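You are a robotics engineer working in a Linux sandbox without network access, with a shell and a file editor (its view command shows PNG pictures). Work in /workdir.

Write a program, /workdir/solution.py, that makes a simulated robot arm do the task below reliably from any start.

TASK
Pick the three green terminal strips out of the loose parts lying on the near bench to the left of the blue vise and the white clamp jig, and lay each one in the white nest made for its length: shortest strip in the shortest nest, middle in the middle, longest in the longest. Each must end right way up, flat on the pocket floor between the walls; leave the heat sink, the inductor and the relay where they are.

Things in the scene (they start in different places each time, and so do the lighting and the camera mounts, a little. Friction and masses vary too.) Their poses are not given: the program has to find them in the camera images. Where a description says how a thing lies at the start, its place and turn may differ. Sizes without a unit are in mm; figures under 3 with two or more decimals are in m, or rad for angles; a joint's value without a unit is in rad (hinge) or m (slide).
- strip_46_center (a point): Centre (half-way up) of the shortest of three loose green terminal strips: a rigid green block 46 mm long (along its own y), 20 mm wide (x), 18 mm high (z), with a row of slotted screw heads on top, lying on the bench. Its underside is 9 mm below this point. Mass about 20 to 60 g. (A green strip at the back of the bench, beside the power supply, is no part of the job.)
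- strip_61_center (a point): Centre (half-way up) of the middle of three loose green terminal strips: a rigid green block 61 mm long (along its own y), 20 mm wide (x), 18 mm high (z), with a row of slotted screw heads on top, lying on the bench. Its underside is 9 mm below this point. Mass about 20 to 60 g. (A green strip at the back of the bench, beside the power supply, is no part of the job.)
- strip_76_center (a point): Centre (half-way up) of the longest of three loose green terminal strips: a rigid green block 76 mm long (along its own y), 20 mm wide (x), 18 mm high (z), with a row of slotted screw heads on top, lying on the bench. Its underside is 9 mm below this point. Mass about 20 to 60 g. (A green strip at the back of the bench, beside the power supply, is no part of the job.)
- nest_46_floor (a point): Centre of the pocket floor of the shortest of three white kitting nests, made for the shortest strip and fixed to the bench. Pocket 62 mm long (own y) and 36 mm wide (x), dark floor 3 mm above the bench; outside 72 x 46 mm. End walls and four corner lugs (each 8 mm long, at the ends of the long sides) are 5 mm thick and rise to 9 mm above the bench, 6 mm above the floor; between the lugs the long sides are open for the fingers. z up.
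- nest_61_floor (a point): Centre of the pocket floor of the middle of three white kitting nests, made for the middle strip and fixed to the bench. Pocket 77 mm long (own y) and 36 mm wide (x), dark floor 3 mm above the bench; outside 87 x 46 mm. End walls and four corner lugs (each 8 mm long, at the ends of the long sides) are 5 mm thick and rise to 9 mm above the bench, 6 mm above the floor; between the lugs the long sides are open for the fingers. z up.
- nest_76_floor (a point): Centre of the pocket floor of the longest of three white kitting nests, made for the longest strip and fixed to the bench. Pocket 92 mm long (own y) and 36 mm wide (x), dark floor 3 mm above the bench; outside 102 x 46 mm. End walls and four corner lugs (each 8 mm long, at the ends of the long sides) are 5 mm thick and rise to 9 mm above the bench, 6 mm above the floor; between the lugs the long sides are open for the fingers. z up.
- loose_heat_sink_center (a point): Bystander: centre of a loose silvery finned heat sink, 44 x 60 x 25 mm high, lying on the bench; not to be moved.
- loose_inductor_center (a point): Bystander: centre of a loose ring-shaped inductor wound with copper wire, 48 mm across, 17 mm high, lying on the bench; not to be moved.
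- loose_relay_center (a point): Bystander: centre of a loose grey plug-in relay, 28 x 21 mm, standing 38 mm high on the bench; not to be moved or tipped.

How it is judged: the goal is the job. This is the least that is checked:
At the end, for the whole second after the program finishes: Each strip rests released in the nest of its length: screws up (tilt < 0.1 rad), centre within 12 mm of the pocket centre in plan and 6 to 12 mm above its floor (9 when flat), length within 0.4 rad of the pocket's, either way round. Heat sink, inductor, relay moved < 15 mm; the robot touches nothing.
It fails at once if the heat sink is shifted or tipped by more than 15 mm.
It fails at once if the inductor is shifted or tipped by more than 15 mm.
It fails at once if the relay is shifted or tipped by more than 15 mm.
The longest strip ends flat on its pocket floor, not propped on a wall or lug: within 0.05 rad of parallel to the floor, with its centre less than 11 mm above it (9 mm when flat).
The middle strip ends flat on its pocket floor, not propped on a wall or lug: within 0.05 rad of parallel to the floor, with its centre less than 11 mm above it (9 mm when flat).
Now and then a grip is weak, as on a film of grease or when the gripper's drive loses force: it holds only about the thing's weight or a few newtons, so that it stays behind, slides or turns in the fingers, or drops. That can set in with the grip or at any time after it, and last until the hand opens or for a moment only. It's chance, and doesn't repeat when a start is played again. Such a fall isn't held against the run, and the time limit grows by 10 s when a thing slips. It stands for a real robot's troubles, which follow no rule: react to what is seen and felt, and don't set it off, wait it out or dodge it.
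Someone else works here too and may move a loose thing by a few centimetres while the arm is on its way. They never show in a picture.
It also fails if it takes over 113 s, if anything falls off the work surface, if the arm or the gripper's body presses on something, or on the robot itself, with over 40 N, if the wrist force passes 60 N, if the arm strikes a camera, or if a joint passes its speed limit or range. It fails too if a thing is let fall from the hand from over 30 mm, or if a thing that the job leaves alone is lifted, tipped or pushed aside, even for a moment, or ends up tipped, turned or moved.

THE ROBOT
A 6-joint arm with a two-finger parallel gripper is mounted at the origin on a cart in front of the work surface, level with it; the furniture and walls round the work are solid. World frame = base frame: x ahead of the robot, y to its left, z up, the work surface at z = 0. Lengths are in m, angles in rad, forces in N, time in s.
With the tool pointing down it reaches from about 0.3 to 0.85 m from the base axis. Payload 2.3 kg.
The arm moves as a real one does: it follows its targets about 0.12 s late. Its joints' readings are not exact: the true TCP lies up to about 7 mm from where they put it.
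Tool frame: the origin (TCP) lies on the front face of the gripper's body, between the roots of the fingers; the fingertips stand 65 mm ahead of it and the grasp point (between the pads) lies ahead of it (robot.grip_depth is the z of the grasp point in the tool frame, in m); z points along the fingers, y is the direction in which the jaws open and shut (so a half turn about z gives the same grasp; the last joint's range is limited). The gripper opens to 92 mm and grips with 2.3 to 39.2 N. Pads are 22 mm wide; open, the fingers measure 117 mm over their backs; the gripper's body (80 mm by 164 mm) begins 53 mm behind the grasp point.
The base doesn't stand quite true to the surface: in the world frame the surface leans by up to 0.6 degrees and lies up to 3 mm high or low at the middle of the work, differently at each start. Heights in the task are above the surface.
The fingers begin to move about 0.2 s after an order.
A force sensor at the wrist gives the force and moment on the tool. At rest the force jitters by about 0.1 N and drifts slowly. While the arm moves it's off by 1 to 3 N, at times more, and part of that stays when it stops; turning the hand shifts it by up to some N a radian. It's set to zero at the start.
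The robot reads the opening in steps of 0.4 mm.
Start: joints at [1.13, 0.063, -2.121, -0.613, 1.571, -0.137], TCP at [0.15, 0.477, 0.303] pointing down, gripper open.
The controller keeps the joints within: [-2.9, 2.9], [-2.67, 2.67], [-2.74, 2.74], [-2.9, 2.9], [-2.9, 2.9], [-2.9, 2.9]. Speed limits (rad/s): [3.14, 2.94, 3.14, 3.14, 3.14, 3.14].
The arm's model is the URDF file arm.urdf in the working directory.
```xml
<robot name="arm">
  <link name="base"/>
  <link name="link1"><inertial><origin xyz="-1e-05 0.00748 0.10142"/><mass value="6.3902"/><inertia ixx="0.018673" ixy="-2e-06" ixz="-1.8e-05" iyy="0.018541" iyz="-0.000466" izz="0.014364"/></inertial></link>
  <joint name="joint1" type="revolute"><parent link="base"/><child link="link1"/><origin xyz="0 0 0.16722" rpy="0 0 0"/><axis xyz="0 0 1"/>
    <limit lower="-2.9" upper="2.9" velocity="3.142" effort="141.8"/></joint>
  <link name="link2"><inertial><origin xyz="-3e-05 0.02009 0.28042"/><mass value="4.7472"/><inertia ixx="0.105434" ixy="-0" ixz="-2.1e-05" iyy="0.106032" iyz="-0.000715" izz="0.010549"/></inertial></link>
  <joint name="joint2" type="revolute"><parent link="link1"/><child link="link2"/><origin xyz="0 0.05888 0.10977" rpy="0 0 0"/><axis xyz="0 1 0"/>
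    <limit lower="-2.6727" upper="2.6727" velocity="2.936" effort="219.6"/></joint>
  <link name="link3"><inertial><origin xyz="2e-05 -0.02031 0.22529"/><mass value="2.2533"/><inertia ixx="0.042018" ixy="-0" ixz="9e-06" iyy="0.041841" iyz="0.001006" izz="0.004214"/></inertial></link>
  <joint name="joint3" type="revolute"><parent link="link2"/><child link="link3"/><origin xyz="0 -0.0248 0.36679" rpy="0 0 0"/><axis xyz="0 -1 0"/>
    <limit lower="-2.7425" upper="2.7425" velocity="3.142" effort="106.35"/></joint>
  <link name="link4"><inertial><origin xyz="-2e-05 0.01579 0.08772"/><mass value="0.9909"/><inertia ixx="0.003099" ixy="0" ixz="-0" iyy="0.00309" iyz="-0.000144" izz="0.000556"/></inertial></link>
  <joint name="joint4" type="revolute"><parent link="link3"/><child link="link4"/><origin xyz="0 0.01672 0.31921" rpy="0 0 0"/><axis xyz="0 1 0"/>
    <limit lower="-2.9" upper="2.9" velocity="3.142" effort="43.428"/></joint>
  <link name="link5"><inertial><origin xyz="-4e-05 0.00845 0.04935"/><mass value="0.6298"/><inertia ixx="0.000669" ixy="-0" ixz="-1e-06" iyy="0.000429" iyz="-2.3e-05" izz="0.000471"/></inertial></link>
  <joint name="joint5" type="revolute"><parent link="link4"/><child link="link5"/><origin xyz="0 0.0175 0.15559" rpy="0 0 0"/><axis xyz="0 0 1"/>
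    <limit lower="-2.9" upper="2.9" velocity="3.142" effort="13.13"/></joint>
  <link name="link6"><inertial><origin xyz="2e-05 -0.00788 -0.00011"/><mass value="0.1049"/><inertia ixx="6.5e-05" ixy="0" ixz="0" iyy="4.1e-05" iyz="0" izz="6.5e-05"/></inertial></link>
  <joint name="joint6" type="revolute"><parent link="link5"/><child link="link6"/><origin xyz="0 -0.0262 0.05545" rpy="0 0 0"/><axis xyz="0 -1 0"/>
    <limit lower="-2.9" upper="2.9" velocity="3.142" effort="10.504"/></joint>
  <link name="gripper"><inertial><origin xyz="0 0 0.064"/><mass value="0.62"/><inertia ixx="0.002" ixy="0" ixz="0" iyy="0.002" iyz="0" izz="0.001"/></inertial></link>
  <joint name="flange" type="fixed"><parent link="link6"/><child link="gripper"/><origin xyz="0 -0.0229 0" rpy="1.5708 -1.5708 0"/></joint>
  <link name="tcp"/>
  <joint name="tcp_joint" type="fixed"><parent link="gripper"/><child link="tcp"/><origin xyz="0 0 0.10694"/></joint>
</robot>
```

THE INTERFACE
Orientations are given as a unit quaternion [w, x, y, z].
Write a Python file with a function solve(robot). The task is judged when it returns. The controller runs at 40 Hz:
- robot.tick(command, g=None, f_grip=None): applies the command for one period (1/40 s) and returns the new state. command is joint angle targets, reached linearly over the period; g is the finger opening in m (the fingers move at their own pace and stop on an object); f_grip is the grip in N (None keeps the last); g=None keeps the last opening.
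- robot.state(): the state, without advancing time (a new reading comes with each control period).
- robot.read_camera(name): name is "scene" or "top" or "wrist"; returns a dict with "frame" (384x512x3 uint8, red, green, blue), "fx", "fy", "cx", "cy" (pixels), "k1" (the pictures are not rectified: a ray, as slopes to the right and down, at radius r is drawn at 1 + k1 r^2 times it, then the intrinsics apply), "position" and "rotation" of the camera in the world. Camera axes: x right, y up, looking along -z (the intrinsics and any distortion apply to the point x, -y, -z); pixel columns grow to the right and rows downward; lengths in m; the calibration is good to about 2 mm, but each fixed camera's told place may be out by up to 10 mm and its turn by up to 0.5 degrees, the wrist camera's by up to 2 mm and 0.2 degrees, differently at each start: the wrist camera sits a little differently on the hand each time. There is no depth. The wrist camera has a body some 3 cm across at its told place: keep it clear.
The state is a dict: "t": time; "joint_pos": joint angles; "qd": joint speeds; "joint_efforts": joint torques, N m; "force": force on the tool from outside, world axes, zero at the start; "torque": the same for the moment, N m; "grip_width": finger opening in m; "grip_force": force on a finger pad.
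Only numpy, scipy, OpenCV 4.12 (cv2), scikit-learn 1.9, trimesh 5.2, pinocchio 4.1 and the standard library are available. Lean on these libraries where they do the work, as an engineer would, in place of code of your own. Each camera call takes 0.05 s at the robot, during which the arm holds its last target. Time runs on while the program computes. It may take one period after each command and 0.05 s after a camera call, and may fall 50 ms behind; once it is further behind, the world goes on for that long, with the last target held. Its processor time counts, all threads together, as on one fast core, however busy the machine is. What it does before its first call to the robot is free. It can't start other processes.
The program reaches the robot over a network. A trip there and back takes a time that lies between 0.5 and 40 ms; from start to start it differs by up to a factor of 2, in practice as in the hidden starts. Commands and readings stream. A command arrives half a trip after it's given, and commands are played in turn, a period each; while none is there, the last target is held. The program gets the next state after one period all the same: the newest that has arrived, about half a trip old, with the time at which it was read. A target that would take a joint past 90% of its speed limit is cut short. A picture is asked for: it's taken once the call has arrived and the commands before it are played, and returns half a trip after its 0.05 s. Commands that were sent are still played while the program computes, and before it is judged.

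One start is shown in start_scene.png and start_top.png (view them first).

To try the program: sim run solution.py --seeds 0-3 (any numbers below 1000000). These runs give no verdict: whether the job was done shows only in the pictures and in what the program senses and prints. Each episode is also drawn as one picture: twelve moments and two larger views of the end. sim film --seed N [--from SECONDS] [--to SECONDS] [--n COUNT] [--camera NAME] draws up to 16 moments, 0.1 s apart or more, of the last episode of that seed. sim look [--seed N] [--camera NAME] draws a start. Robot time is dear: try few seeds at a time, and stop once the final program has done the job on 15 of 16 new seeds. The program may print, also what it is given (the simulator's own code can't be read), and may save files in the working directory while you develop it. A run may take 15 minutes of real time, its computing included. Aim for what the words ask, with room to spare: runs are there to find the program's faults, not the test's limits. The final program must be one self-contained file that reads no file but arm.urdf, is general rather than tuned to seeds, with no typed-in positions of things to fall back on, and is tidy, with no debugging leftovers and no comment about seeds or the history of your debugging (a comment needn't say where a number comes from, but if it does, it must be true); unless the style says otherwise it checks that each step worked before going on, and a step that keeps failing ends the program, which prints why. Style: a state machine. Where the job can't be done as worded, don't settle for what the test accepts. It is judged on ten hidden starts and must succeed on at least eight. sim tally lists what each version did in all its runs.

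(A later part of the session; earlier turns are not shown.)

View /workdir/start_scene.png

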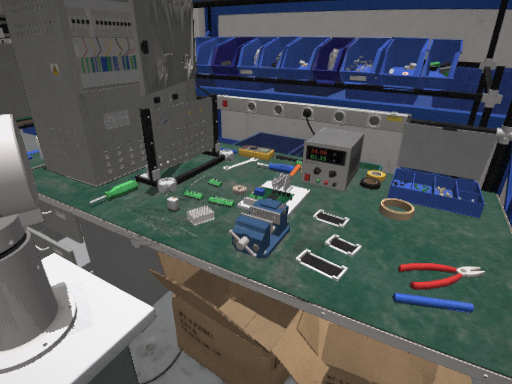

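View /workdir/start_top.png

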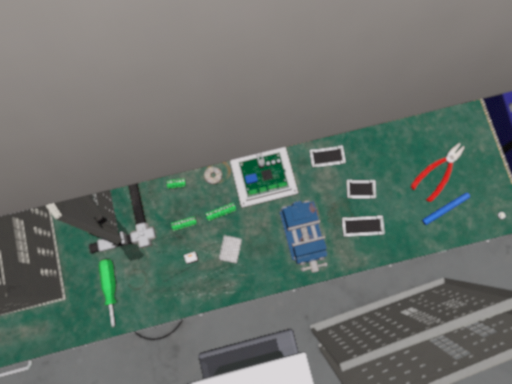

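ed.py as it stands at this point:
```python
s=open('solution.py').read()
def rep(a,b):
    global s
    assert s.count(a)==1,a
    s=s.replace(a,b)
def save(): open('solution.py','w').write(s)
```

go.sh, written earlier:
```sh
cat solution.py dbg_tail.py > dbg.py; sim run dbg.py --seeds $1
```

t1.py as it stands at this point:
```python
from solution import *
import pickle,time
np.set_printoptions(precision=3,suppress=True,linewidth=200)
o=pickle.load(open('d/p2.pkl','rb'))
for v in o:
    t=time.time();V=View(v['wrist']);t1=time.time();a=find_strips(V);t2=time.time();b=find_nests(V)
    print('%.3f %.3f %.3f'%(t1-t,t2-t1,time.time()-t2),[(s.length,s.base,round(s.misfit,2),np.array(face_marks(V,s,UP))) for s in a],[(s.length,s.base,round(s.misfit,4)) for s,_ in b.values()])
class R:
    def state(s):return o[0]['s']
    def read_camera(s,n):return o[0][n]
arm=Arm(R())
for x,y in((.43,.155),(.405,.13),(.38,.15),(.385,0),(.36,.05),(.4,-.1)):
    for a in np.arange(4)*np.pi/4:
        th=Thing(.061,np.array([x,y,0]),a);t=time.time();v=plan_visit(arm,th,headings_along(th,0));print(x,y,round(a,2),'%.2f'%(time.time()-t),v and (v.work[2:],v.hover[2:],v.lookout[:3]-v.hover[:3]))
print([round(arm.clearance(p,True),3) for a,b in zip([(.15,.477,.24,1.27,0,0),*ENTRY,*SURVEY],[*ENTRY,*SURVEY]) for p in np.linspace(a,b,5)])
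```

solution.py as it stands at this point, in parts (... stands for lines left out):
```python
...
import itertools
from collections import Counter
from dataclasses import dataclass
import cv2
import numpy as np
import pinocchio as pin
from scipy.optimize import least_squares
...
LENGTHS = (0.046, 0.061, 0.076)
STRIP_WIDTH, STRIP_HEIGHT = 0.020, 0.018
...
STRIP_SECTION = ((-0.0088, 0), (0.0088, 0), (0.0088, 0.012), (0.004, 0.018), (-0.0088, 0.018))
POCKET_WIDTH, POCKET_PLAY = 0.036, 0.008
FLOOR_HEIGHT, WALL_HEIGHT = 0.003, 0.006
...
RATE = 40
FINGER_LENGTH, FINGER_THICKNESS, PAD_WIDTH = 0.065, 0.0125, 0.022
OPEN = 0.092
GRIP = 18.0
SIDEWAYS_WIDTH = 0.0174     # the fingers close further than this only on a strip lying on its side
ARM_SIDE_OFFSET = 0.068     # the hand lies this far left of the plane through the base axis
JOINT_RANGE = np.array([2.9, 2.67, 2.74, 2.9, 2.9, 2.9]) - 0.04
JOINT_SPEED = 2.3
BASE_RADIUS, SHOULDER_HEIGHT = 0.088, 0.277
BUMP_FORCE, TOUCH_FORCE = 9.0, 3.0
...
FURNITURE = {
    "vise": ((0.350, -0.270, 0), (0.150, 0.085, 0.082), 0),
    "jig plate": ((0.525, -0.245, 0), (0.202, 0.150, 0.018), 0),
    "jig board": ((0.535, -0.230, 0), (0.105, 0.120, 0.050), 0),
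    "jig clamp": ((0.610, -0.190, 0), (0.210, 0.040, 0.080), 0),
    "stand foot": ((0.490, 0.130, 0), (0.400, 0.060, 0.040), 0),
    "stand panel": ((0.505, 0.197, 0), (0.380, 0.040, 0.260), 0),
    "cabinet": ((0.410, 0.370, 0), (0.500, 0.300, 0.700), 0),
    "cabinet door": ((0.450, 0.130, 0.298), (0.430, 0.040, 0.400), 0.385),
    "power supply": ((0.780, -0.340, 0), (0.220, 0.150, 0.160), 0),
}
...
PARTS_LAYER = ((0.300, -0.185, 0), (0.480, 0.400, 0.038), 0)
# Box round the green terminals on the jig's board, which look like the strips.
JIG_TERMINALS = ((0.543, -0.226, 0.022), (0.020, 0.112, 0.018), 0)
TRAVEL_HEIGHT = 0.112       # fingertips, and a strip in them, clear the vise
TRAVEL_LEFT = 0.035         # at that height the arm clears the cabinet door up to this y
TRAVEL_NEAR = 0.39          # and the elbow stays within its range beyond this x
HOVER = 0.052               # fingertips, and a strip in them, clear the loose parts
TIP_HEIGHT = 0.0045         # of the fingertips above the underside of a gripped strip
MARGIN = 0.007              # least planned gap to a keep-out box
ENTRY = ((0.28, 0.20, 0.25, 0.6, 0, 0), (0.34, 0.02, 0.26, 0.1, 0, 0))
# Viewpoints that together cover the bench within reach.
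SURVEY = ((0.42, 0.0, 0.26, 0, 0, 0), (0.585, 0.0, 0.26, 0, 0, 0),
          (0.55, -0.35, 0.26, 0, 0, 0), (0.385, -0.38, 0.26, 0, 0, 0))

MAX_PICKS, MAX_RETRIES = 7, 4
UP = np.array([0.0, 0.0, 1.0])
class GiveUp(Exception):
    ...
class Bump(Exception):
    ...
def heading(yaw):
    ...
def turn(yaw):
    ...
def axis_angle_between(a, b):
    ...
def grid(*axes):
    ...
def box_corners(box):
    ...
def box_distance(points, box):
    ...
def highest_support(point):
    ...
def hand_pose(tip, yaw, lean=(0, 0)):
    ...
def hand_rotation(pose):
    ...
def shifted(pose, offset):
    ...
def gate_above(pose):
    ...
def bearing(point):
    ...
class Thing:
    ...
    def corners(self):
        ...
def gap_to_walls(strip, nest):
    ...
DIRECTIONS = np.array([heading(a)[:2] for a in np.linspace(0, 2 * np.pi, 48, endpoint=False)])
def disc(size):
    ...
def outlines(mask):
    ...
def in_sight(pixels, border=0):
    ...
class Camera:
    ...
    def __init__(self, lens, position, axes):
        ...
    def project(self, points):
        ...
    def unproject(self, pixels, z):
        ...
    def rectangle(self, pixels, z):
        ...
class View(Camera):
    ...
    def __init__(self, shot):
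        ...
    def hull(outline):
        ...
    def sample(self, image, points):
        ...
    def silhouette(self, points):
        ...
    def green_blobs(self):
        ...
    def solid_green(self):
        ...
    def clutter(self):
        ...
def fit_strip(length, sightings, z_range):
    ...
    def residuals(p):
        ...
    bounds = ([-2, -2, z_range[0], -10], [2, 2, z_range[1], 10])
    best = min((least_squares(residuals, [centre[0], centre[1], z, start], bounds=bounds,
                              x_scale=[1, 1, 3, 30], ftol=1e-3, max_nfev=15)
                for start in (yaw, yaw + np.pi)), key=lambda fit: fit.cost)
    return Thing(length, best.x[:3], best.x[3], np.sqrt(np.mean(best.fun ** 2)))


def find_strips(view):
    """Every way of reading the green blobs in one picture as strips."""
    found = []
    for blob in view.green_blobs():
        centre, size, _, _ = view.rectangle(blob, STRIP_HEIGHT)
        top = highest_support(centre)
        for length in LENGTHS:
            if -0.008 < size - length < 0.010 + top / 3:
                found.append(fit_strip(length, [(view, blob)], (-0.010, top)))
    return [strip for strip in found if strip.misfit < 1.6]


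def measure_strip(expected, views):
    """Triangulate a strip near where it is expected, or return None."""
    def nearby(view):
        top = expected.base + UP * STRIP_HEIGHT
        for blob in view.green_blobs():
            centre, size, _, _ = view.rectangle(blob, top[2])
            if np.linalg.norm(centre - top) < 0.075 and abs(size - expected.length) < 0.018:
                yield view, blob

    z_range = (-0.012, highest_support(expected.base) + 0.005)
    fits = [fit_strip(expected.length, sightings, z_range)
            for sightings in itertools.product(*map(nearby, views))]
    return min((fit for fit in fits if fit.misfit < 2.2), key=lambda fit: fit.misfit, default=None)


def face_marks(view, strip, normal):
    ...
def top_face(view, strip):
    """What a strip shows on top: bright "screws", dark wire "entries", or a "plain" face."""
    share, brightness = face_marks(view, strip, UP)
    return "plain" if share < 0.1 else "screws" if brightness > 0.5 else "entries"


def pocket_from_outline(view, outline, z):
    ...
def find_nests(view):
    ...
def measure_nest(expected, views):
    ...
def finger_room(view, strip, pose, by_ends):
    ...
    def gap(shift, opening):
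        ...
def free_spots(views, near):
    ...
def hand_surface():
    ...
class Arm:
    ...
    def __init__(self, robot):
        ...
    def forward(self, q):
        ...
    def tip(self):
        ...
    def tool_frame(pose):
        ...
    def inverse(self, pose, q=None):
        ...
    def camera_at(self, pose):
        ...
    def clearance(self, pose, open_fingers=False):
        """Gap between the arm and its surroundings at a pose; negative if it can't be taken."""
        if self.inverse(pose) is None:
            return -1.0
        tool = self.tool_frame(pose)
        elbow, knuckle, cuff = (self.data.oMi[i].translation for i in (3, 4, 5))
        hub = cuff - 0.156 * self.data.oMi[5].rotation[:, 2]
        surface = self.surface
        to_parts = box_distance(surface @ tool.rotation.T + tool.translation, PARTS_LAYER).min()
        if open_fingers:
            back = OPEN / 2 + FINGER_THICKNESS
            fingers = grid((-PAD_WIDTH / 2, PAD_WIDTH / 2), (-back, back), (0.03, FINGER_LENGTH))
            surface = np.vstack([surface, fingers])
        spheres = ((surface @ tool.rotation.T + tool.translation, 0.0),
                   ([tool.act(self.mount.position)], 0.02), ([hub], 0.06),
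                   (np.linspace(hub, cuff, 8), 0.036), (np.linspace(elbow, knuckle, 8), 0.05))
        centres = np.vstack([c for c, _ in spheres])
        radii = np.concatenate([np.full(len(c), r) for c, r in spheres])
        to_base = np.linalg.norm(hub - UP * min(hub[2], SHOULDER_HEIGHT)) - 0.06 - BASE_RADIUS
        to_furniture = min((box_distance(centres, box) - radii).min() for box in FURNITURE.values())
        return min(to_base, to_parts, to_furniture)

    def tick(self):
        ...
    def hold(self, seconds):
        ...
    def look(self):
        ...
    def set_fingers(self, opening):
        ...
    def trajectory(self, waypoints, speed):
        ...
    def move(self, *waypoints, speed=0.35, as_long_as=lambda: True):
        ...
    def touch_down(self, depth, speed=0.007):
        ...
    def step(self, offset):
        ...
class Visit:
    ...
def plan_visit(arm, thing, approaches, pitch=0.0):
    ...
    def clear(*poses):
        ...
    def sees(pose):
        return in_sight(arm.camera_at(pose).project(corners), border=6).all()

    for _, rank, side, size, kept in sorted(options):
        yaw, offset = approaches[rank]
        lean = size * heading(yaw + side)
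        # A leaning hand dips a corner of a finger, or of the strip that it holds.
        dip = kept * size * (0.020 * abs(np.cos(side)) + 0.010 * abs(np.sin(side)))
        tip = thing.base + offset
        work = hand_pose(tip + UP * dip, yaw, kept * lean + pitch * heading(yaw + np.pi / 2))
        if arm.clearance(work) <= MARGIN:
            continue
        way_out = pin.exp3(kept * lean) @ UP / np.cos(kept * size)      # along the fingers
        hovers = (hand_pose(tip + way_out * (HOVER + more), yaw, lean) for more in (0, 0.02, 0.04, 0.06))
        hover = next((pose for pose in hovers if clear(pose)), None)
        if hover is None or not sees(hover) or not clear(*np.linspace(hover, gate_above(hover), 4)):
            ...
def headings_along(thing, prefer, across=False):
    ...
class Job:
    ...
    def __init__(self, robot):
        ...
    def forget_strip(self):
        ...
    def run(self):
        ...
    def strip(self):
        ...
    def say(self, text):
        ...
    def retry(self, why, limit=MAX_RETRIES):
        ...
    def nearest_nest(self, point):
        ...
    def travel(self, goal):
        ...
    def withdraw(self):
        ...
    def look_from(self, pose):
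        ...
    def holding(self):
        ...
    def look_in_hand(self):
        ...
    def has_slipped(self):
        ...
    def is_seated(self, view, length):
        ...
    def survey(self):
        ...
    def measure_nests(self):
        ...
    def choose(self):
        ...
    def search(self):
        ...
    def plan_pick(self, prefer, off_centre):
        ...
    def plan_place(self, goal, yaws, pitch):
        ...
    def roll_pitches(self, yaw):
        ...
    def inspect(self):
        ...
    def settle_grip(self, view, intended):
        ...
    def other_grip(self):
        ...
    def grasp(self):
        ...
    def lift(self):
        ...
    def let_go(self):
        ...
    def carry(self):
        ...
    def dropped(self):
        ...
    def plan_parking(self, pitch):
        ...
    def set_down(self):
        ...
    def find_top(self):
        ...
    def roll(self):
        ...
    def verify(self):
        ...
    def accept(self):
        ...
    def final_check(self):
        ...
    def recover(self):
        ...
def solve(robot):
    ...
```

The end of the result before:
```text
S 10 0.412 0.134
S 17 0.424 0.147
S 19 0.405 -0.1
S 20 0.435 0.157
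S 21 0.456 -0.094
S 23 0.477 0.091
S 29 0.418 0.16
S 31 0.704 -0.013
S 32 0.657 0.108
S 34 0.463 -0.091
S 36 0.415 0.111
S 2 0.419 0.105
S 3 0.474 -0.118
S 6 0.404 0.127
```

```bash
cd /workdir; sed -i 's/brightness > 0.5 else/brightness > 0.55 else/' solution.py; for s in 20 32 3 19; do sh go.sh $s; done > log.txt; grep -v 'face_marks\|measure_nest\|      \[' log.txt | cut -c1-190
```

```text
seed 20: ran (59.89 s, 0.17 s of it while the program computed)
  peaks (forces smoothed over 0.04 s; joint_speed as a share of its limit): {'wrist_N': 5.07, 'joint_speed': 0.68}; upsets: ['strip_46 was moved 26 mm at 15.3 s']
  printed:
           plan_visit 11ms (array([ 0.3458, -0.3668,  0.0075, -1.4538,  0.    ,  0.    ]), array([ 0.0595, -1.4538,  0.    , -0.    ]), array([ 0.3382, -0.3023,  0.0695]))
           plan_visit 12ms (array([ 0.5095, -0.3744,  0.0075, -1.4138,  0.    ,  0.    ]), array([ 0.0595, -1.4138,  0.    , -0.    ]), array([ 0.4994, -0.3102,  0.0695]))
           plan_visit 7ms (array([ 0.6511, -0.3049,  0.0075, -1.778 ,  0.    , -0.    ]), array([ 0.0595, -1.778 , -0.    , -0.    ]), array([ 0.6644, -0.2413,  0.0695]))
           plan_visit 16ms (array([ 0.6757,  0.0486,  0.004 , -1.9925,  0.    , -0.    ]), array([ 0.056 , -1.9925, -0.    , -0.    ]), array([0.7261, 0.0753, 0.066 ]))
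           measure_strip 7ms (array([0.6766, 0.0499, 0.0044]), 4.284, 0.55)
           measure_strip 8ms (array([0.6768, 0.0497, 0.0051]), 4.284, 0.52)
           finger_room 7ms [0.008 0.    0.036]
           plan_visit 19ms (array([ 0.6768,  0.0497,  0.0096, -1.9994,  0.    , -0.    ]), array([ 0.0616, -1.9994, -0.    , -0.    ]), array([0.7274, 0.0761, 0.0716]))
           plan_visit 11ms (array([ 0.5097, -0.3723,  0.0136, -1.4172,  0.    ,  0.    ]), array([ 0.0656, -1.4172,  0.    , -0.    ]), array([ 0.4997, -0.3081,  0.0756]))
           gap_to_walls 0ms 0.00713603828622205
     26.5 s  76 mm strip: seated
           plan_visit 35ms (array([ 0.5915,  0.0879, -0.0008, -1.2285,  0.    ,  0.    ]), array([ 0.0512, -1.2285,  0.    , -0.    ]), array([0.5538, 0.0744, 0.0962]))
           measure_strip 4ms (array([0.5944, 0.0888, 0.0015]), 5.067, 0.28)
           measure_strip 7ms (array([0.594 , 0.0881, 0.0034]), 5.06, 0.63)
           finger_room 11ms [0.008 0.    0.036]
           plan_visit 39ms (array([ 0.594 ,  0.0881,  0.0079, -1.2233,  0.    ,  0.    ]), array([ 0.0599, -1.2233,  0.    , -0.    ]), array([0.5563, 0.0745, 0.1049]))
           plan_visit 7ms (array([ 0.6515, -0.3035,  0.0146, -1.7769,  0.    , -0.    ]), array([ 0.0666, -1.7769, -0.    , -0.    ]), array([ 0.6648, -0.2399,  0.0766]))
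           gap_to_walls 0ms 0.007270760391890941
     39.9 s  61 mm strip: seated
           plan_visit 171ms (array([ 0.4279,  0.167 , -0.0055, -2.4566,  0.    , -0.    ]), array([ 0.0465, -2.4566, -0.0251, -0.2487]), array([0.4124, 0.2254, 0.0565]))
           measure_strip 8ms (array([ 0.412 ,  0.179 , -0.0015]), 3.85, 0.47)
     42.3 s  46 mm strip: it has moved
           plan_visit 60ms (array([ 0.412 ,  0.179 ,  0.003 , -2.4331,  0.    , -0.    ]), array([ 0.055 , -2.4331, -0.0911, -0.0781]), array([0.3952, 0.2371, 0.065 ]))
           measure_strip 4ms (array([ 0.4117,  0.1789, -0.0014]), 3.843, 0.33)
           measure_strip 8ms (array([0.4112, 0.1792, 0.0001]), 3.84, 0.62)
           finger_room 7ms [0.008 0.    0.036]
           plan_visit 111ms (array([ 0.4112,  0.1792,  0.0046, -2.4434,  0.    , -0.    ]), array([ 0.0566, -2.4434, -0.1379, -0.1157]), array([0.395 , 0.2374, 0.0666]))
           plan_visit 11ms (array([ 0.3487, -0.3654,  0.0119, -1.4487,  0.    ,  0.    ]), array([ 0.0639, -1.4487,  0.    , -0.    ]), array([ 0.3408, -0.3009,  0.0739]))
           gap_to_walls 0ms 0.006396956466697235
     55.4 s  46 mm strip: seated
           gap_to_walls 0ms 0.006974987682065482
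           gap_to_walls 0ms 0.007266102268219797
     58.6 s  done: all three strips are seated
    d/r_64342.pkl
seed 20 drawn, picture: /workdir/pics/film_17_20.png
1 run
seed 32: ran (58.12 s)
  peaks (forces smoothed over 0.04 s; joint_speed as a share of its limit): {'wrist_N': 5.72, 'joint_speed': 0.66}
  printed:
           plan_visit 11ms (array([ 0.3995, -0.4114,  0.0075, -1.5237,  0.    ,  0.    ]), array([ 0.0595, -1.5237,  0.    , -0.    ]), array([ 0.3965, -0.3465,  0.0695]))
           plan_visit 12ms (array([ 0.5023, -0.3658,  0.0075, -1.4149,  0.    ,  0.    ]), array([ 0.0595, -1.4149,  0.    , -0.    ]), array([ 0.4922, -0.3016,  0.0695]))
           plan_visit 8ms (array([ 0.6184, -0.3362,  0.0075, -1.5495,  0.    ,  0.    ]), array([ 0.0595, -1.5495,  0.    , -0.    ]), array([ 0.617 , -0.2712,  0.0695]))
           plan_visit 8ms (array([ 0.5442, -0.0338,  0.006 , -2.3593,  0.    , -0.    ]), array([ 0.058 , -2.3593, -0.    , -0.    ]), array([0.5903, 0.0121, 0.068 ]))
           measure_strip 4ms (array([ 0.5472, -0.033 ,  0.0069]), 3.914, 0.42)
           measure_strip 8ms (array([ 0.5473, -0.033 ,  0.0063]), 3.912, 0.53)
           finger_room 11ms [0.008 0.    0.036]
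           plan_visit 8ms (array([ 0.5473, -0.033 ,  0.0108, -2.3711,  0.    , -0.    ]), array([ 0.0628, -2.3711, -0.    , -0.    ]), array([0.5939, 0.0123, 0.0728]))
           plan_visit 7ms (array([ 0.5025, -0.3646,  0.0151, -1.4192,  0.    ,  0.    ]), array([ 0.0671, -1.4192,  0.    , -0.    ]), array([ 0.4927, -0.3004,  0.0771]))
           gap_to_walls 0ms 0.007168662141174245
     26.0 s  76 mm strip: seated
           plan_visit 15ms (array([ 0.5027,  0.0288,  0.0066, -1.7982,  0.    , -0.    ]), array([ 0.0586, -1.7982, -0.    , -0.    ]), array([0.514 , 0.0775, 0.0686]))
           measure_strip 7ms (array([0.5031, 0.0303, 0.0044]), 4.469, 0.36)
           measure_strip 7ms (array([0.5032, 0.0305, 0.0042]), 4.468, 0.74)
           finger_room 7ms [0.008 0.    0.036]
           plan_visit 15ms (array([ 0.5032,  0.0305,  0.0087, -1.8151,  0.    , -0.    ]), array([ 0.0607, -1.8151, -0.    , -0.    ]), array([0.5153, 0.0791, 0.0707]))
           plan_visit 11ms (array([ 0.6193, -0.3352,  0.0167, -1.5499,  0.    ,  0.    ]), array([ 0.0687, -1.5499,  0.    , -0.    ]), array([ 0.6179, -0.2702,  0.0787]))
           gap_to_walls 0ms 0.006888529109794424
     39.9 s  46 mm strip: seated
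           plan_visit 70ms (array([ 0.6575,  0.1099,  0.0071, -0.0768,  0.0872, -0.0067]), array([ 0.0574, -0.0768,  0.2493, -0.0192]), array([0.5923, 0.1103, 0.0674]))
           measure_strip 9ms (array([0.6569, 0.1078, 0.0061]), 6.203, 0.23)
           measure_strip 7ms (array([0.6567, 0.108 , 0.0063]), 6.205, 0.63)
           finger_room 7ms [0.008 0.    0.036]
           plan_visit 78ms (array([ 0.6567,  0.108 ,  0.0121, -0.0777,  0.0628, -0.0049]), array([ 0.0628, -0.0777,  0.1795, -0.014 ]), array([0.5916, 0.1098, 0.0728]))
           plan_visit 11ms (array([ 0.4015, -0.4102,  0.0156, -1.5133,  0.    ,  0.    ]), array([ 0.0676, -1.5133,  0.    , -0.    ]), array([ 0.3978, -0.3453,  0.0776]))
           gap_to_walls 0ms 0.007204719859970503
     54.1 s  61 mm strip: seated
           gap_to_walls 0ms 0.007251092069353933
           gap_to_walls 0ms 0.006713168223648598
     56.8 s  done: all three strips are seated
    d/r_52789.pkl
seed 32 drawn, picture: /workdir/pics/film_18_32.png
1 run
seed 3: ran (56.52 s)
  peaks (forces smoothed over 0.04 s; joint_speed as a share of its limit): {'wrist_N': 4.57, 'joint_speed': 0.67}; upsets: ['strip_46 was moved 25 mm at 1.6 s']
  printed:
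           plan_visit 11ms (array([ 0.4189, -0.4247,  0.0075,  1.4066,  0.    ,  0.    ]), array([0.0595, 1.4066, 0.    , 0.    ]), array([ 0.4083, -0.4888,  0.0695]))
           plan_visit 7ms (array([ 0.5145, -0.3566,  0.0075,  1.3349,  0.    ,  0.    ]), array([0.0595, 1.3349, 0.    , 0.    ]), array([ 0.4993, -0.4198,  0.0695]))
           plan_visit 11ms (array([ 0.6579, -0.2978,  0.0075,  1.6523, -0.    ,  0.    ]), array([ 0.0595,  1.6523, -0.    ,  0.    ]), array([ 0.6632, -0.3626,  0.0695]))
           plan_visit 8ms (array([ 0.7016, -0.0209,  0.0059,  1.6371, -0.    ,  0.    ]), array([ 0.0579,  1.6371, -0.    ,  0.    ]), array([ 0.7059, -0.0857,  0.0679]))
           measure_strip 7ms (array([ 0.7015, -0.0211,  0.0046]), 1.644, 0.37)
           measure_strip 11ms (array([ 0.7015, -0.0212,  0.0043]), 1.643, 0.46)
           finger_room 11ms [0.008 0.    0.036]
           plan_visit 7ms (array([ 0.7015, -0.0212,  0.0088,  1.6431, -0.    ,  0.    ]), array([ 0.0608,  1.6431, -0.    ,  0.    ]), array([ 0.7062, -0.086 ,  0.0708]))
           plan_visit 11ms (array([ 0.4201, -0.4253,  0.0071,  1.4069,  0.    ,  0.    ]), array([0.0591, 1.4069, 0.    , 0.    ]), array([ 0.4095, -0.4894,  0.0691]))
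           gap_to_walls 0ms 0.007384366871640348
     25.6 s  76 mm strip: seated
           plan_visit 76ms (array([ 0.4579, -0.1034, -0.0031, -0.0142, -0.12  ,  0.0017]), array([ 0.0465, -0.0142, -0.12  ,  0.0017]), array([ 0.3929, -0.0962,  0.0565]))
           measure_strip 5ms (array([ 0.4639, -0.0997, -0.0017]), 6.267, 0.35)
           measure_strip 8ms (array([ 0.4637, -0.0995, -0.0004]), 6.264, 0.61)
           finger_room 8ms [0.008 0.    0.036]
           plan_visit 50ms (array([ 0.4637, -0.0995,  0.0053, -0.019 , -0.06  ,  0.0011]), array([ 0.0561, -0.019 , -0.06  ,  0.0011]), array([ 0.3987, -0.0951,  0.0661]))
           plan_visit 7ms (array([ 0.6583, -0.2988,  0.0119,  1.6531, -0.    , -0.    ]), array([ 0.0639,  1.6531, -0.    ,  0.    ]), array([ 0.6637, -0.3636,  0.0739]))
           gap_to_walls 0ms 0.007435052489539688
     38.8 s  46 mm strip: seated
           plan_visit 7ms (array([ 0.539 , -0.0362, -0.0042,  0.022 ,  0.    ,  0.    ]), array([0.0478, 0.022 , 0.    , 0.    ]), array([ 0.474 , -0.0377,  0.0578]))
           measure_strip 7ms (array([ 0.5418, -0.0349,  0.0022]), 0.03, 0.45)
           measure_strip 10ms (array([ 0.5418, -0.0349,  0.0018]), 0.026, 0.54)
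           finger_room 7ms [0.008 0.    0.036]
           plan_visit 11ms (array([ 0.5418, -0.0349,  0.0063,  0.0263,  0.    ,  0.    ]), array([0.0583, 0.0263, 0.    , 0.    ]), array([ 0.4768, -0.0366,  0.0683]))
           plan_visit 11ms (array([ 0.5158, -0.358 ,  0.0071,  1.3322,  0.    ,  0.    ]), array([0.0591, 1.3322, 0.    , 0.    ]), array([ 0.5004, -0.4211,  0.0691]))
           gap_to_walls 0ms 0.007177298461778654
     51.8 s  61 mm strip: seated
           gap_to_walls 0ms 0.007347252378911024
           gap_to_walls 0ms 0.007294896906517896
     55.2 s  done: all three strips are seated
    d/r_74819.pkl
seed 3 drawn, picture: /workdir/pics/film_19_3.png
1 run
seed 19: ran (58.73 s)
  peaks (forces smoothed over 0.04 s; joint_speed as a share of its limit): {'wrist_N': 5.42, 'joint_speed': 0.66}
  printed:
           plan_visit 7ms (array([ 0.4072, -0.4174,  0.0075, -1.5463,  0.    ,  0.    ]), array([ 0.0595, -1.5463,  0.    , -0.    ]), array([ 0.4056, -0.3524,  0.0695]))
           plan_visit 7ms (array([ 0.4865, -0.4276,  0.0075, -1.5536,  0.    ,  0.    ]), array([ 0.0595, -1.5536,  0.    , -0.    ]), array([ 0.4854, -0.3626,  0.0695]))
           plan_visit 12ms (array([ 0.6181, -0.357 ,  0.0075, -1.3579,  0.    ,  0.    ]), array([ 0.0595, -1.3579,  0.    , -0.    ]), array([ 0.6043, -0.2934,  0.0695]))
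           plan_visit 12ms (array([ 0.4103, -0.0991,  0.0008, -1.1585,  0.    ,  0.    ]), array([ 0.0528, -1.1585,  0.    , -0.    ]), array([ 0.3842, -0.0396,  0.0628]))
           measure_strip 4ms (array([ 0.4128, -0.0966,  0.0031]), 1.973, 0.36)
           measure_strip 11ms (array([ 0.4125, -0.0966,  0.0024]), 1.972, 0.62)
           finger_room 11ms [0.008 0.    0.036]
           plan_visit 7ms (array([ 0.4125, -0.0966,  0.0069, -1.1696,  0.    ,  0.    ]), array([ 0.0589, -1.1696,  0.    , -0.    ]), array([ 0.3872, -0.0368,  0.0689]))
           plan_visit 11ms (array([ 0.6191, -0.3558,  0.013 , -1.3567,  0.    ,  0.    ]), array([ 0.065 , -1.3567,  0.    , -0.    ]), array([ 0.6053, -0.2923,  0.075 ]))
           gap_to_walls 0ms 0.006118993299474754
     26.0 s  76 mm strip: seated
           plan_visit 11ms (array([ 0.6727, -0.0217,  0.0089, -2.7606,  0.    , -0.    ]), array([ 0.0609, -2.7606, -0.    , -0.    ]), array([0.733 , 0.0025, 0.0709]))
           measure_strip 8ms (array([ 0.6739, -0.0211,  0.0055]), 0.374, 0.29)
           measure_strip 8ms (array([ 0.6742, -0.021 ,  0.0056]), 0.37, 0.68)
           finger_room 15ms [0.008 0.    0.036]
           plan_visit 7ms (array([ 0.6742, -0.021 ,  0.0101, -2.7715,  0.    , -0.    ]), array([ 0.0621, -2.7715, -0.    , -0.    ]), array([0.7348, 0.0025, 0.0721]))
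           plan_visit 7ms (array([ 0.488 , -0.4258,  0.0121, -1.5531,  0.    ,  0.    ]), array([ 0.0641, -1.5531,  0.    , -0.    ]), array([ 0.4868, -0.3608,  0.0741]))
           gap_to_walls 0ms 0.006503498353182894
     39.8 s  46 mm strip: seated
           plan_visit 27ms (array([ 0.6688,  0.0763,  0.0052, -1.2214,  0.    ,  0.    ]), array([ 0.0572, -1.2214,  0.0205, -0.0564]), array([0.6086, 0.0809, 0.1022]))
           measure_strip 3ms (array([0.6702, 0.0773, 0.0014]), 5.063, 0.27)
           measure_strip 8ms (array([0.6692, 0.0768, 0.0049]), 5.057, 0.8)
           finger_room 11ms [0.008 0.    0.036]
           plan_visit 27ms (array([ 0.6692,  0.0768,  0.0094, -1.2261,  0.    ,  0.    ]), array([ 0.0614, -1.2261,  0.0543, -0.0256]), array([0.609 , 0.0818, 0.1064]))
           plan_visit 7ms (array([ 0.4091, -0.4167,  0.0116, -1.5422,  0.    ,  0.    ]), array([ 0.0636, -1.5422,  0.    , -0.    ]), array([ 0.4072, -0.3517,  0.0736]))
           gap_to_walls 0ms 0.006802603748202296
     54.8 s  61 mm strip: seated
           gap_to_walls 0ms 0.006638356004527009
           gap_to_walls 0ms 0.006060572508481733
     57.4 s  done: all three strips are seated
    d/r_89693.pkl
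seed 19 drawn, picture: /workdir/pics/film_20_19.png
1 run
```

```bash
cd /workdir; python - <<'E'
import ed
from ed import rep,save
def between(a,b): return ed.s[ed.s.index(a):ed.s.index(b)]
rep(between("        surface = self.surface\n","        centres = np.vstack"),'''        surface = self.surface @ tool.rotation.T + tool.translation
        to_parts = box_distance(surface, PARTS_LAYER).min()
        if open_fingers:
            back = OPEN / 2 + FINGER_THICKNESS
            fingers = grid((-PAD_WIDTH / 2, PAD_WIDTH / 2), (-back, back), (0.03, FINGER_LENGTH))
            fingers = fingers @ tool.rotation.T + tool.translation
            to_parts = min(to_parts, box_distance(fingers, PARTS_LAYER).min() - BENCH_DOUBT)
            surface = np.vstack([surface, fingers])
        spheres = ((surface, 0.0), ([tool.act(self.mount.position)], 0.02), ([hub], 0.06),
                   (np.linspace(hub, cuff, 8), 0.036), (np.linspace(elbow, knuckle, 8), 0.05))
''')
rep('''MARGIN = 0.007 ''','''BENCH_DOUBT = 0.008         # the bench may be this much higher than the joints' readings put it
MARGIN = 0.007 ''')
rep('''        hovers = (hand_pose(tip + way_out * (HOVER + more), yaw, lean) for more in (0, 0.02, 0.04, 0.06))
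''','''        hovers = (hand_pose(tip + way_out * (HOVER + more), yaw, lean)
                  for more in (0, 0.01, 0.02, 0.04, 0.06))
''')
rep(between("def find_strips","def measure_strip"),'''def find_strips(view):
    """The likely readings of the green blobs in one picture as strips."""
    found = []
    for blob in view.green_blobs():
        centre, size, _, _ = view.rectangle(blob, STRIP_HEIGHT)
        top = highest_support(centre)
        fits = [fit_strip(length, [(view, blob)], (-0.005, top))
                for length in LENGTHS if -0.008 < size - length < 0.010 + top / 3]
        limit = min([fit.misfit + 0.3 for fit in fits] + [1.6])
        found += [fit for fit in fits if fit.misfit < limit]
    return found


''')
save()
E
sed -i 's/for x,y in(.*/for x,y in [(x,y) for x in np.arange(.37,.73,.03) for y in np.arange(-.14,.2,.03) if (x<.47 or y<.115) and (x<.5 or y>-.07)]:/; s/plan_visit(arm,th,headings_along(th,0))/plan_visit(arm,th,[(a,UP*.0045) for a in headings_along(th,0)])/' t1.py; python t1.py > t1.txt; wc -l t1.txt; grep None t1.txt
cat > t4.py <<'E'
from solution import *
import pickle,glob
from scipy.signal import savgol_filter as sg
np.set_printoptions(precision=1,suppress=True,linewidth=200)
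m=pin.buildModelFromUrdf('arm.urdf');d=m.createData()
for f in ['d/r_51925.pkl','d/r_79488.pkl','d/r_64342.pkl','d/r_52789.pkl','d/r_74819.pkl','d/r_89693.pkl']:
    S,L=pickle.load(open(f,'rb'));q=np.array([s['joint_pos'] for _,_,s in L]);v=np.array([s['qd'] for _,_,s in L]);a=sg(v,5,2,deriv=1,delta=.025,axis=0)
    r=np.array([s['joint_efforts']-pin.rnea(m,d,q[i],v[i],a[i]) for i,(_,_,s) in enumerate(L)]);r=sg(r,5,1,axis=0)
    y=[]
    for k in q: pin.framesForwardKinematics(m,d,k);y.append(d.oMf[m.getFrameId('tcp')].act(UP*.065))
    y=np.array(y);near=(y[:,1]>.05)&(y[:,0]>.35)
    rel=[y[i,2]*1e3 for i in range(1,len(L)) if L[i][0]=='set_down' and L[i][1][1]>0 and L[i-1][1][1]==0]
    print(f,'resid near door',abs(r[near]).max(0,initial=0),'elsewhere',abs(r[~near]).max(0),'release z',np.array(rel))
E
python t4.py
```

```bash
cd /workdir; sed -n '/^# =* planning/,$p' solution.py; awk 'length>110' solution.py; python -m pyflakes solution.py
```

```text
406 t1.txt
0.37 -0.14 0.0 0.20 None
0.37 -0.14 0.79 0.20 None
0.37 -0.14 2.36 0.10 None
0.4600000000000001 0.15999999999999998 2.36 0.19 None
0.4600000000000001 0.18999999999999995 1.57 0.19 None
0.4600000000000001 0.18999999999999995 2.36 0.19 None
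d/r_51925.pkl resid near door [10.6 74.1 11.7  2.2  0.2  0.3] elsewhere [15.4 80.8 24.7  3.1  0.2  0.6] release z [8.  8.4 8.8]
d/r_79488.pkl resid near door [ 7.5 53.9  5.2  2.2  0.2  0.3] elsewhere [15.3 64.9 23.6  2.3  0.3  0.6] release z [15.4 17.2 15.3]
d/r_64342.pkl resid near door [19.9 62.4 20.3  3.2  0.4  0.4] elsewhere [15.3 64.9 21.7  2.7  0.2  0.6] release z [13.9 14.4 11.3]
d/r_52789.pkl resid near door [11.  32.  19.9  1.7  0.5  0.3] elsewhere [15.3 65.  16.8  2.3  0.5  0.6] release z [14.3 13.6 13.6]
d/r_74819.pkl resid near door [0. 0. 0. 0. 0. 0.] elsewhere [15.2 91.1 23.3  3.6  0.4  0.6] release z [ 7. 12.  9.]
d/r_89693.pkl resid near door [ 8.4 33.5 18.6  2.1  0.3  0.2] elsewhere [15.3 84.4 23.2  2.8  0.3  0.6] release z [11.9  9.9  7.6]
```

```text
# ================================================================ planning
@dataclass
class Visit:
    """Poses for working at one place: down at it, above it, and with the camera above it."""
    work: np.ndarray
    hover: np.ndarray
    lookout: np.ndarray


def plan_visit(arm, thing, approaches, pitch=0.0):
    """The most upright way to work at a thing that keeps the arm clear of the furniture.

    `approaches` are (hand heading, offset of the fingertips from the thing's base), best first;
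    `pitch` is the wanted lean about the jaw axis."""
    # A lean has an axis (from the hand's heading), a size aloft, and a share kept at the work.
    leans = [(0, 0.0, 0.0),
             *itertools.product(np.arange(8) * np.pi / 4, (0.06, 0.12, 0.18, 0.25, 0.32), (0, 0.35, 0.7, 1)),
             *itertools.product(np.radians((65, 90, 115, -65, -90, -115)), (0.42, 0.52), (1,))]
    options = [(0.05 * rank + size * (0.3 + kept * (1 + abs(np.cos(side)))), rank, side, size, kept)
               for rank in range(len(approaches)) for side, size, kept in leans]
    corners = thing.corners()

    def clear(*poses):
        return all(arm.clearance(pose, open_fingers=True) > MARGIN for pose in poses)

    def sees(pose):
        return in_sight(arm.camera_at(pose).project(corners), border=6).all()

    for _, rank, side, size, kept in sorted(options):
        yaw, offset = approaches[rank]
        lean = size * heading(yaw + side)
        # A leaning hand dips a corner of a finger, or of the strip that it holds.
        dip = kept * size * (0.020 * abs(np.cos(side)) + 0.010 * abs(np.sin(side)))
        tip = thing.base + offset
        work = hand_pose(tip + UP * dip, yaw, kept * lean + pitch * heading(yaw + np.pi / 2))
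        if arm.clearance(work) <= MARGIN:
            continue
        way_out = pin.exp3(kept * lean) @ UP / np.cos(kept * size)      # along the fingers
        hovers = (hand_pose(tip + way_out * (HOVER + more), yaw, lean)
                  for more in (0, 0.01, 0.02, 0.04, 0.06))
        hover = next((pose for pose in hovers if clear(pose)), None)
        if hover is None or not sees(hover) or not clear(*np.linspace(hover, gate_above(hover), 4)):
            continue
        if any(arm.clearance(pose) <= MARGIN for pose in np.linspace(work, hover, 5)[1:-1]):
            continue
        for back, aside in ((0.065, 0), (0.05, 0), (0.045, 0.035), (0.045, -0.035),
                            (0.025, 0.055), (0.025, -0.055), (0, 0.04), (0, -0.04)):
            for rise, tilt in itertools.product((0.01, 0.045, 0.07), (lean, (0, 0))):
                lookout = hand_pose(hover[:3] + turn(yaw) @ (-back, aside, rise), yaw, tilt)
                if sees(lookout) and clear((lookout + hover) / 2,
                                           *np.linspace(lookout, gate_above(lookout), 4)):
                    return Visit(work, hover, lookout)
    return None


def headings_along(thing, prefer, across=False):
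    """Hand headings along (or across) a thing within the last joint's range, best first."""
    first = thing.yaw + across * np.pi / 2
    yaws = [first + k * np.pi for k in range(-4, 5)]
    yaws = [yaw for yaw in yaws if abs(yaw - bearing(thing.base)) < JOINT_RANGE[5] - 0.1]
    return sorted(yaws, key=lambda yaw: abs(yaw - prefer))


# ================================================================ the state machine
class Job:
    """Each state is a method that does one step, checks it and returns the next state.

    survey -> measure_nests -> choose -> inspect -> grasp -> lift -> carry -> set_down -> verify
    -> accept -> choose ... -> final_check

    A strip that is lost leads to `search`. One that isn't screws up is carried to a free spot
    and goes through find_top -> inspect -> grasp -> lift -> roll -> set_down -> inspect.
    """

    def __init__(self, robot):
        self.arm = Arm(robot)
        self.strips, self.nests, self.nest_visits = {}, {}, {}
        self.overviews = []
        self.seated = set()
        self.tries = Counter()
        self.length = None      # of the strip being worked on
        self.visit = None
        self.forget_strip()

    def forget_strip(self):
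        """Drop what is known about how the current strip lies and is held."""
        self.upright = True
        self.by_ends = False    # it is to be gripped by its ends
        self.off_centre = np.zeros(3)   # it is to be gripped this far from its centre
        self.parked = False     # it lies on a free spot
        self.roll_axis = None   # it is to be rolled about this
        self.rolled = False     # it has just been rolled
        self.offset = None      # from its base to the fingertips, in the frame of the hand's heading
        self.opening = None     # of the fingers before and after the grip
        self.held_look = None   # its pixels just after the fingers closed
        self.slipped = False

    def run(self):
        state = self.survey
        while state is not None:
            try:
                state = state()
            except Bump:
                self.retry(f"the hand bumped into something during {state.__name__}")
                state = self.recover

    # ------------------------------------------------------------ helpers
    @property
    def strip(self):
        return self.strips[self.length]

    def say(self, text):
        subject = f"{1000 * self.length:.0f} mm strip: " if self.length else ""
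        print(f"{self.arm.state['t']:5.1f} s  {subject}{text}")

    def retry(self, why, limit=MAX_RETRIES):
        """Note a failed step and return how often it has failed; give up at the limit."""
        self.say(why)
        self.tries[self.length, why] += 1
        if self.tries[self.length, why] >= limit:
            raise GiveUp(f"{why} ({limit} times)")
        return self.tries[self.length, why]

    def nearest_nest(self, point):
        return min(self.nests.values(), key=lambda nest: np.linalg.norm(nest.base - point))

    def travel(self, goal):
        """Go to a pose above the parts: directly if it is near and the way is clear, else aloft."""
        arm, goal = self.arm, np.asarray(goal, float)
        near = np.linalg.norm((goal - arm.pose)[:2]) < 0.11 and abs(goal[3] - arm.pose[3]) < 0.8
        if near and all(arm.clearance(pose, open_fingers=True) > MARGIN
                        for pose in np.linspace(arm.pose, goal, 8)):
            arm.move(goal)
        else:
            arm.move(gate_above(arm.pose), gate_above(goal), goal)

    def withdraw(self):
        """Rise from the work, and open the fingers wide once they are above the parts."""
        halfway = shifted(self.arm.pose, (self.visit.hover - self.arm.pose)[:3] / 2)
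        self.arm.move(*([] if self.roll_axis is None else [halfway]), self.visit.hover, speed=0.15)
        self.arm.opening = OPEN

    def look_from(self, pose):
        self.travel(pose)
        self.arm.set_fingers(OPEN)
        return self.arm.look()

    def holding(self):
        span = self.length if self.by_ends else STRIP_WIDTH
        return self.arm.opening == 0 and abs(self.arm.state["grip_width"] - span) < 0.0045

    def look_in_hand(self):
        """Mask of the green pixels between the fingers."""
        view = self.arm.look()
        reach = (0.02, self.length / 2) if self.by_ends else (self.length / 2 + 0.02, 0.012)
        local = grid((-reach[0], reach[0]), (-reach[1], reach[1]), (-0.014, 0.005))
        return view.green & view.silhouette(local @ hand_rotation(self.arm.pose).T + self.arm.pose[:3])

    def has_slipped(self):
        """Whether the strip looks different in the hand than when the fingers closed."""
        change = cv2.morphologyEx(self.held_look & ~self.look_in_hand(), cv2.MORPH_OPEN, disc(5))
        return change.sum() > 0.06 * self.held_look.sum()

    def is_seated(self, view, length):
        nest = self.nests[length]
        for blob in view.green_blobs():
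            if np.linalg.norm(view.rectangle(blob, nest.base[2])[0] - nest.base) < 0.03:
                strip = fit_strip(length, [(view, blob)], nest.base[2] + np.array([-0.001, 0.001]))
                return (strip.misfit < 1.6 and gap_to_walls(strip, nest) > 0.002
                        and top_face(view, strip) == "screws")
        return False

    # ------------------------------------------------------------ states
    def survey(self):
        """Find the three strips and the three nests."""
        if not self.overviews:
            self.arm.move(*ENTRY, SURVEY[0], speed=0.45)
        self.overviews = [self.look_from(pose) for pose in SURVEY]
        strips = [strip for view in self.overviews[:2] for strip in find_strips(view)]
        nests = [nest for view in self.overviews[2:] for nest, _ in find_nests(view).values()]
        for known, found in ((self.strips, strips), (self.nests, nests)):
            known.update({thing.length: thing for thing in sorted(found, key=lambda t: -t.misfit)})
        if len(self.strips) < len(LENGTHS) or len(self.nests) < len(LENGTHS):
            self.retry(f"found only {len(self.strips)} strips and {len(self.nests)} nests")
            return self.survey
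        return self.measure_nests

    def measure_nests(self):
        """Measure the nearest nest not yet measured, from where the hand will come down on it."""
        waiting = [nest for nest in self.nests.values() if nest.length not in self.nest_visits]
        if not waiting:
            return self.choose
        nest = min(waiting, key=lambda n: n.base[0])
        yaws = headings_along(nest, self.arm.pose[3])
        visit = plan_visit(self.arm, nest, [(yaw, UP * TIP_HEIGHT) for yaw in yaws])
        if visit is None:
            raise GiveUp("there is no room for the hand at one of the nests")
        nest = measure_nest(nest, [self.look_from(visit.lookout), self.look_from(visit.hover)])
        if nest is None:
            self.retry("a nest can't be made out from close up")
            return self.survey if not self.nest_visits else self.measure_nests
        self.nests[nest.length], self.nest_visits[nest.length] = nest, visit
        return self.measure_nests

    def choose(self):
        """Take on the nearest strip that isn't seated yet."""
        waiting = [length for length in LENGTHS if length not in self.seated]
        if not waiting:
            return self.final_check
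        self.length = min(waiting, key=lambda n: np.linalg.norm(self.strips[n].base - self.arm.pose[:3]))
        self.forget_strip()
        return self.inspect

    def search(self):
        """Look over the bench for a strip that isn't where it was thought to be."""
        self.forget_strip()
        self.arm.opening = OPEN
        for pose in sorted(SURVEY, key=lambda p: np.linalg.norm(p[:2] - self.arm.pose[:2])):
            view = self.look_from(pose)
            self.overviews.append(view)
            found = [strip for strip in find_strips(view) if strip.length == self.length]
            if found:
                self.strips[self.length] = min(found, key=lambda strip: strip.misfit)
                return self.inspect
        self.retry("it can't be found on the bench")
        return self.search

    def plan_pick(self, prefer, off_centre):
        yaws = headings_along(self.strip, prefer, across=self.by_ends)
        if self.roll_axis is None:
            return plan_visit(self.arm, self.strip, [(yaw, off_centre + UP * TIP_HEIGHT) for yaw in yaws])
        return plan_visit(self.arm, self.strip, [(yaws[0], UP * 0.0105)], self.roll_pitches(yaws[0])[0])

    def plan_place(self, goal, yaws, pitch):
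        return plan_visit(self.arm, goal, [(yaw, turn(yaw) @ self.offset) for yaw in yaws], pitch)

    def roll_pitches(self, yaw):
        """The hand's lean about the jaw axis before and after a roll; less to the bracket's side."""
        forward = self.roll_axis @ heading(yaw + np.pi / 2) > 0
        return (-0.50, 0.72) if forward else (0.72, -0.50)

    def inspect(self):
        """Measure the strip from close up, and settle how to grip it."""
        arm = self.arm
        nearby = np.linalg.norm(self.strip.base[:2] - arm.pose[:2]) < 0.1
        prefer = arm.pose[3] if nearby else (arm.pose[3] + self.nest_visits[self.length].work[3]) / 2
        visit = self.plan_pick(prefer, self.off_centre)
        if visit is None:
            return self.other_grip
        views = []
        for pose in (visit.lookout, visit.hover):
            views.append(self.look_from(pose))
            strip = measure_strip(self.strip, views) or measure_strip(self.strip, views[-1:])
            if strip is None:
                self.retry("it isn't where it was last seen")
                return self.inspect if len(views) > 1 else self.search
            moved = np.linalg.norm(strip.base[:2] - self.strip.base[:2])
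            turned = abs(axis_angle_between(strip.yaw, self.strip.yaw))
            self.strips[self.length] = strip
            if moved > (0.012 if len(views) == 1 else 0.006) or turned > 0.25:
                self.retry("it has moved")
                return self.inspect
        top = top_face(views[0], strip)
        self.upright = top == "screws"
        if self.upright and self.is_seated(views[0], self.length):
            return self.accept
        rolled, self.rolled = self.rolled, False
        if self.upright and self.roll_axis is not None:
            self.by_ends, self.roll_axis = False, None
            return self.inspect
        # A roll that brought the entries up is followed by another the same way.
        if self.parked and not self.upright and (self.roll_axis is None or rolled and top == "plain"):
            return self.find_top
        return self.settle_grip(views[0], visit.work)

    def settle_grip(self, view, intended):
        """Fit the intended grip to the measured strip and its neighbours; return the next state."""
        strip = self.strip
        yaw = headings_along(strip, intended[3], across=self.by_ends)[0]
        grip = hand_pose(strip.base + self.off_centre, yaw, intended[4:])
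        gap, shift, self.opening = finger_room(view, strip, grip, self.by_ends)
        offset = shift * heading(yaw)
        nest = self.nearest_nest(strip.base)
        perched = strip.base[2] > nest.base[2] + 2 * WALL_HEIGHT     # on what is seen round it
        if gap <= 0 and not perched and gap_to_walls(strip, nest) < 0:
            if highest_support(strip.base + offset) > 0.02 or box_distance(strip.base, PARTS_LAYER) < 0.02:
                return self.other_grip
            # Only the low walls of a nest are in the way: grip above them.
            offset[2] = max(0, nest.base[2] + WALL_HEIGHT + 0.002 - TIP_HEIGHT - strip.base[2])
        self.visit = self.plan_pick(yaw, offset)
        if self.visit is None:
            return self.other_grip
        if abs(self.visit.work[3] - yaw) > 1:
            self.retry("the hand fits only the other way round")
            return self.inspect
        return self.grasp

    def other_grip(self):
        """There is no room for the intended grip: try by the ends, then near one end or the other."""
        kind = self.retry("there is no room to grip it", limit=8) % 4
        along = heading(axis_angle_between(self.strip.yaw, 0))
        self.off_centre = (0, 0, 1, -1)[kind] * (self.length / 2 - 0.008) * along
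        self.by_ends, self.parked, self.roll_axis = kind == 1, False, None
        return self.inspect

    def grasp(self):
        """Come down round the strip, with a last look on the way, and close the fingers."""
        arm, visit = self.arm, self.visit
        self.tries[self.length, "picks"] += 1
        if self.tries[self.length, "picks"] > MAX_PICKS:
            raise GiveUp(f"it still isn't seated after {MAX_PICKS} picks")
        arm.opening = self.opening
        arm.move(visit.hover)
        arm.set_fingers(self.opening)
        halfway = (visit.work + visit.hover) / 2
        if self.roll_axis is not None:
            halfway[4:] = visit.work[4:]
        arm.move(halfway, speed=0.12)
        view = arm.look()
        core = grid(np.linspace(-0.5, 0.5, 40) * (self.length - 0.004), (-0.006, 0, 0.006), (0.012,))
        if view.sample(view.solid_green(), core @ turn(self.strip.yaw).T + self.strip.base).mean() < 0.85:
            self.withdraw()
            self.retry("it moved as the hand came down")
            return self.inspect
        arm.move(visit.work, speed=0.035)
        arm.set_fingers(0.0)
        if not self.holding():
            self.retry("the fingers didn't close on it squarely")
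            return self.let_go
        if arm.state["grip_width"] < SIDEWAYS_WIDTH:
            self.upright = False
        self.held_look = self.look_in_hand()
        self.offset = (arm.tip() - self.strip.base) @ turn(visit.work[3]) * (1, 0, 1)
        return self.lift

    def lift(self):
        """Raise the strip a little and see that it came along."""
        arm = self.arm
        way_out = (self.visit.hover - self.visit.work)[:3]
        arm.move(shifted(self.visit.work, way_out * 0.010 / way_out[2]), speed=0.06)
        if self.has_slipped() or not self.holding() or arm.state["grip_force"] < GRIP / 2:
            self.retry("the grip is weak, or it slipped as it was lifted")
            if self.holding():
                arm.touch_down(0.010, speed=0.012)
            return self.let_go
        return self.carry if self.roll_axis is None else self.roll

    def let_go(self):
        """Open the fingers where they are and start on the strip again."""
        self.arm.set_fingers(self.opening)
        self.withdraw()
        return self.inspect

    def carry(self):
        """Bring the strip above its nest or, if it must be gripped afresh first, a free spot."""
        arm, pick = self.arm, self.visit
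        pitch = pick.work[4:] @ heading(pick.work[3] + np.pi / 2)[:2]
        self.parked = self.by_ends or self.off_centre.any() or not self.upright
        if self.parked:
            goal, visit = self.plan_parking(pitch)
        else:
            goal = self.nests[self.length]
            yaws = headings_along(goal, self.nest_visits[self.length].work[3])
            visit = self.plan_place(goal, yaws[:1], pitch) or self.plan_place(goal, yaws[1:], pitch)
        if visit is None:
            arm.touch_down(0.012)
            self.retry("there is no room to lay it down")
            return self.let_go
        self.visit, self.strips[self.length] = visit, goal
        arm.move(pick.hover, gate_above(pick.hover), gate_above(visit.hover), visit.hover,
                 (visit.hover + visit.work) / 2, speed=0.3)
        self.slipped = self.has_slipped()
        return self.set_down if self.holding() else self.dropped

    def dropped(self):
        """The strip has left the fingers: rise, and look for it."""
        self.retry("it dropped out of the fingers")
        self.withdraw()
        return self.search

    def plan_parking(self, pitch):
        for spot in free_spots(self.overviews, self.strip.base):
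            bench = self.nearest_nest(spot).base[2] - FLOOR_HEIGHT
            goal = Thing(self.length, spot + UP * bench, bearing(spot))
            rolled = [hand_pose(spot + UP * 0.01, goal.yaw + np.pi / 2, lean * heading(goal.yaw))
                      for lean in (-0.75, 0.75)]
            if all(self.arm.clearance(pose) > 2 * MARGIN for pose in rolled):
                yaws = headings_along(goal, self.arm.pose[3], across=self.by_ends)
                visit = self.plan_place(goal, yaws, pitch)
                if visit is not None:
                    return goal, visit
        return None, None

    def set_down(self):
        """Lower the strip until it bears on the surface, then release it."""
        arm = self.arm
        if self.slipped:
            self.say("it has shifted in the fingers")
        doubt = 0.018 if self.slipped else 0.008 if self.parked else 0.004
        if not arm.move(shifted(self.visit.work, UP * doubt), speed=0.04, as_long_as=self.holding):
            return self.dropped
        if not arm.touch_down(doubt + 0.012):
            raise GiveUp("no surface was felt under it")
        arm.set_fingers(self.opening)
        self.withdraw()
        if self.rolled:
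            return self.inspect
        self.by_ends, self.off_centre = False, np.zeros(3)
        if not self.parked:
            return self.verify
        return self.inspect if self.upright else self.find_top

    def find_top(self):
        """Look at both flanks of a strip that lies wrong; the one with marks is to come up."""
        flank = heading(self.strip.yaw + np.pi / 2)
        yaw = headings_along(self.strip, self.arm.pose[3])[0]
        shares = []
        for side in (1, -1):
            tip = self.strip.base + 0.025 * side * flank - 0.06 * heading(yaw) + 0.085 * UP
            view = self.look_from(hand_pose(tip, yaw, 0.55 * side * np.cross(UP, flank)))
            strip = measure_strip(self.strip, [view]) or self.strip
            shares.append(face_marks(view, strip, side * flank)[0])
        self.roll_axis = np.cross(flank if shares[0] > shares[1] else -flank, UP)
        self.by_ends = True
        self.say("it isn't screws up; rolling it over")
        return self.inspect

    def roll(self):
        """Turn the strip, held by its ends, well past its tipping point."""
        work = self.visit.work.copy()
        work[4:] = self.roll_pitches(work[3])[1] * heading(work[3] + np.pi / 2)[:2]
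        self.arm.move(shifted(self.arm.pose, UP * 0.004), shifted(work, UP * 0.014))
        self.visit.work, self.slipped, self.rolled = work, False, True
        return self.set_down

    def verify(self):
        """See that the strip lies screws up, clear of the walls of its nest."""
        if self.is_seated(self.look_from(self.visit.lookout), self.length):
            return self.accept
        self.retry("it doesn't lie well in its nest")
        return self.inspect

    def accept(self):
        """Count the strip as seated."""
        self.say("seated")
        self.seated.add(self.length)
        return self.choose

    def final_check(self):
        """See that the strips laid earlier are still in place, and leave the hand aloft."""
        last = self.length
        others = sorted((n for n in LENGTHS if n != last),
                        key=lambda n: np.linalg.norm(self.nests[n].base - self.nests[last].base))
        for self.length in others:
            if not self.is_seated(self.look_from(self.nest_visits[self.length].lookout), self.length):
                self.retry("it is no longer seated")
                self.seated.remove(self.length)
                return self.choose
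        self.arm.move(gate_above(self.arm.pose))
        self.length = None
        self.say("done: all three strips are seated")
        return None

    def recover(self):
        """After a bump: put down what is held, rise, and look again."""
        arm = self.arm
        if self.holding():
            if not arm.touch_down(arm.pose[2] + 0.01, speed=0.012):
                raise GiveUp("no surface was felt under it")
            arm.set_fingers(self.opening)
        if arm.pose[2] < HOVER and self.visit is not None:
            self.withdraw()
        return self.survey if self.length is None else self.search


def solve(robot):
    job = Job(robot)
    try:
        job.run()
    except GiveUp as reason:
        job.say(f"giving up: {reason}")
```

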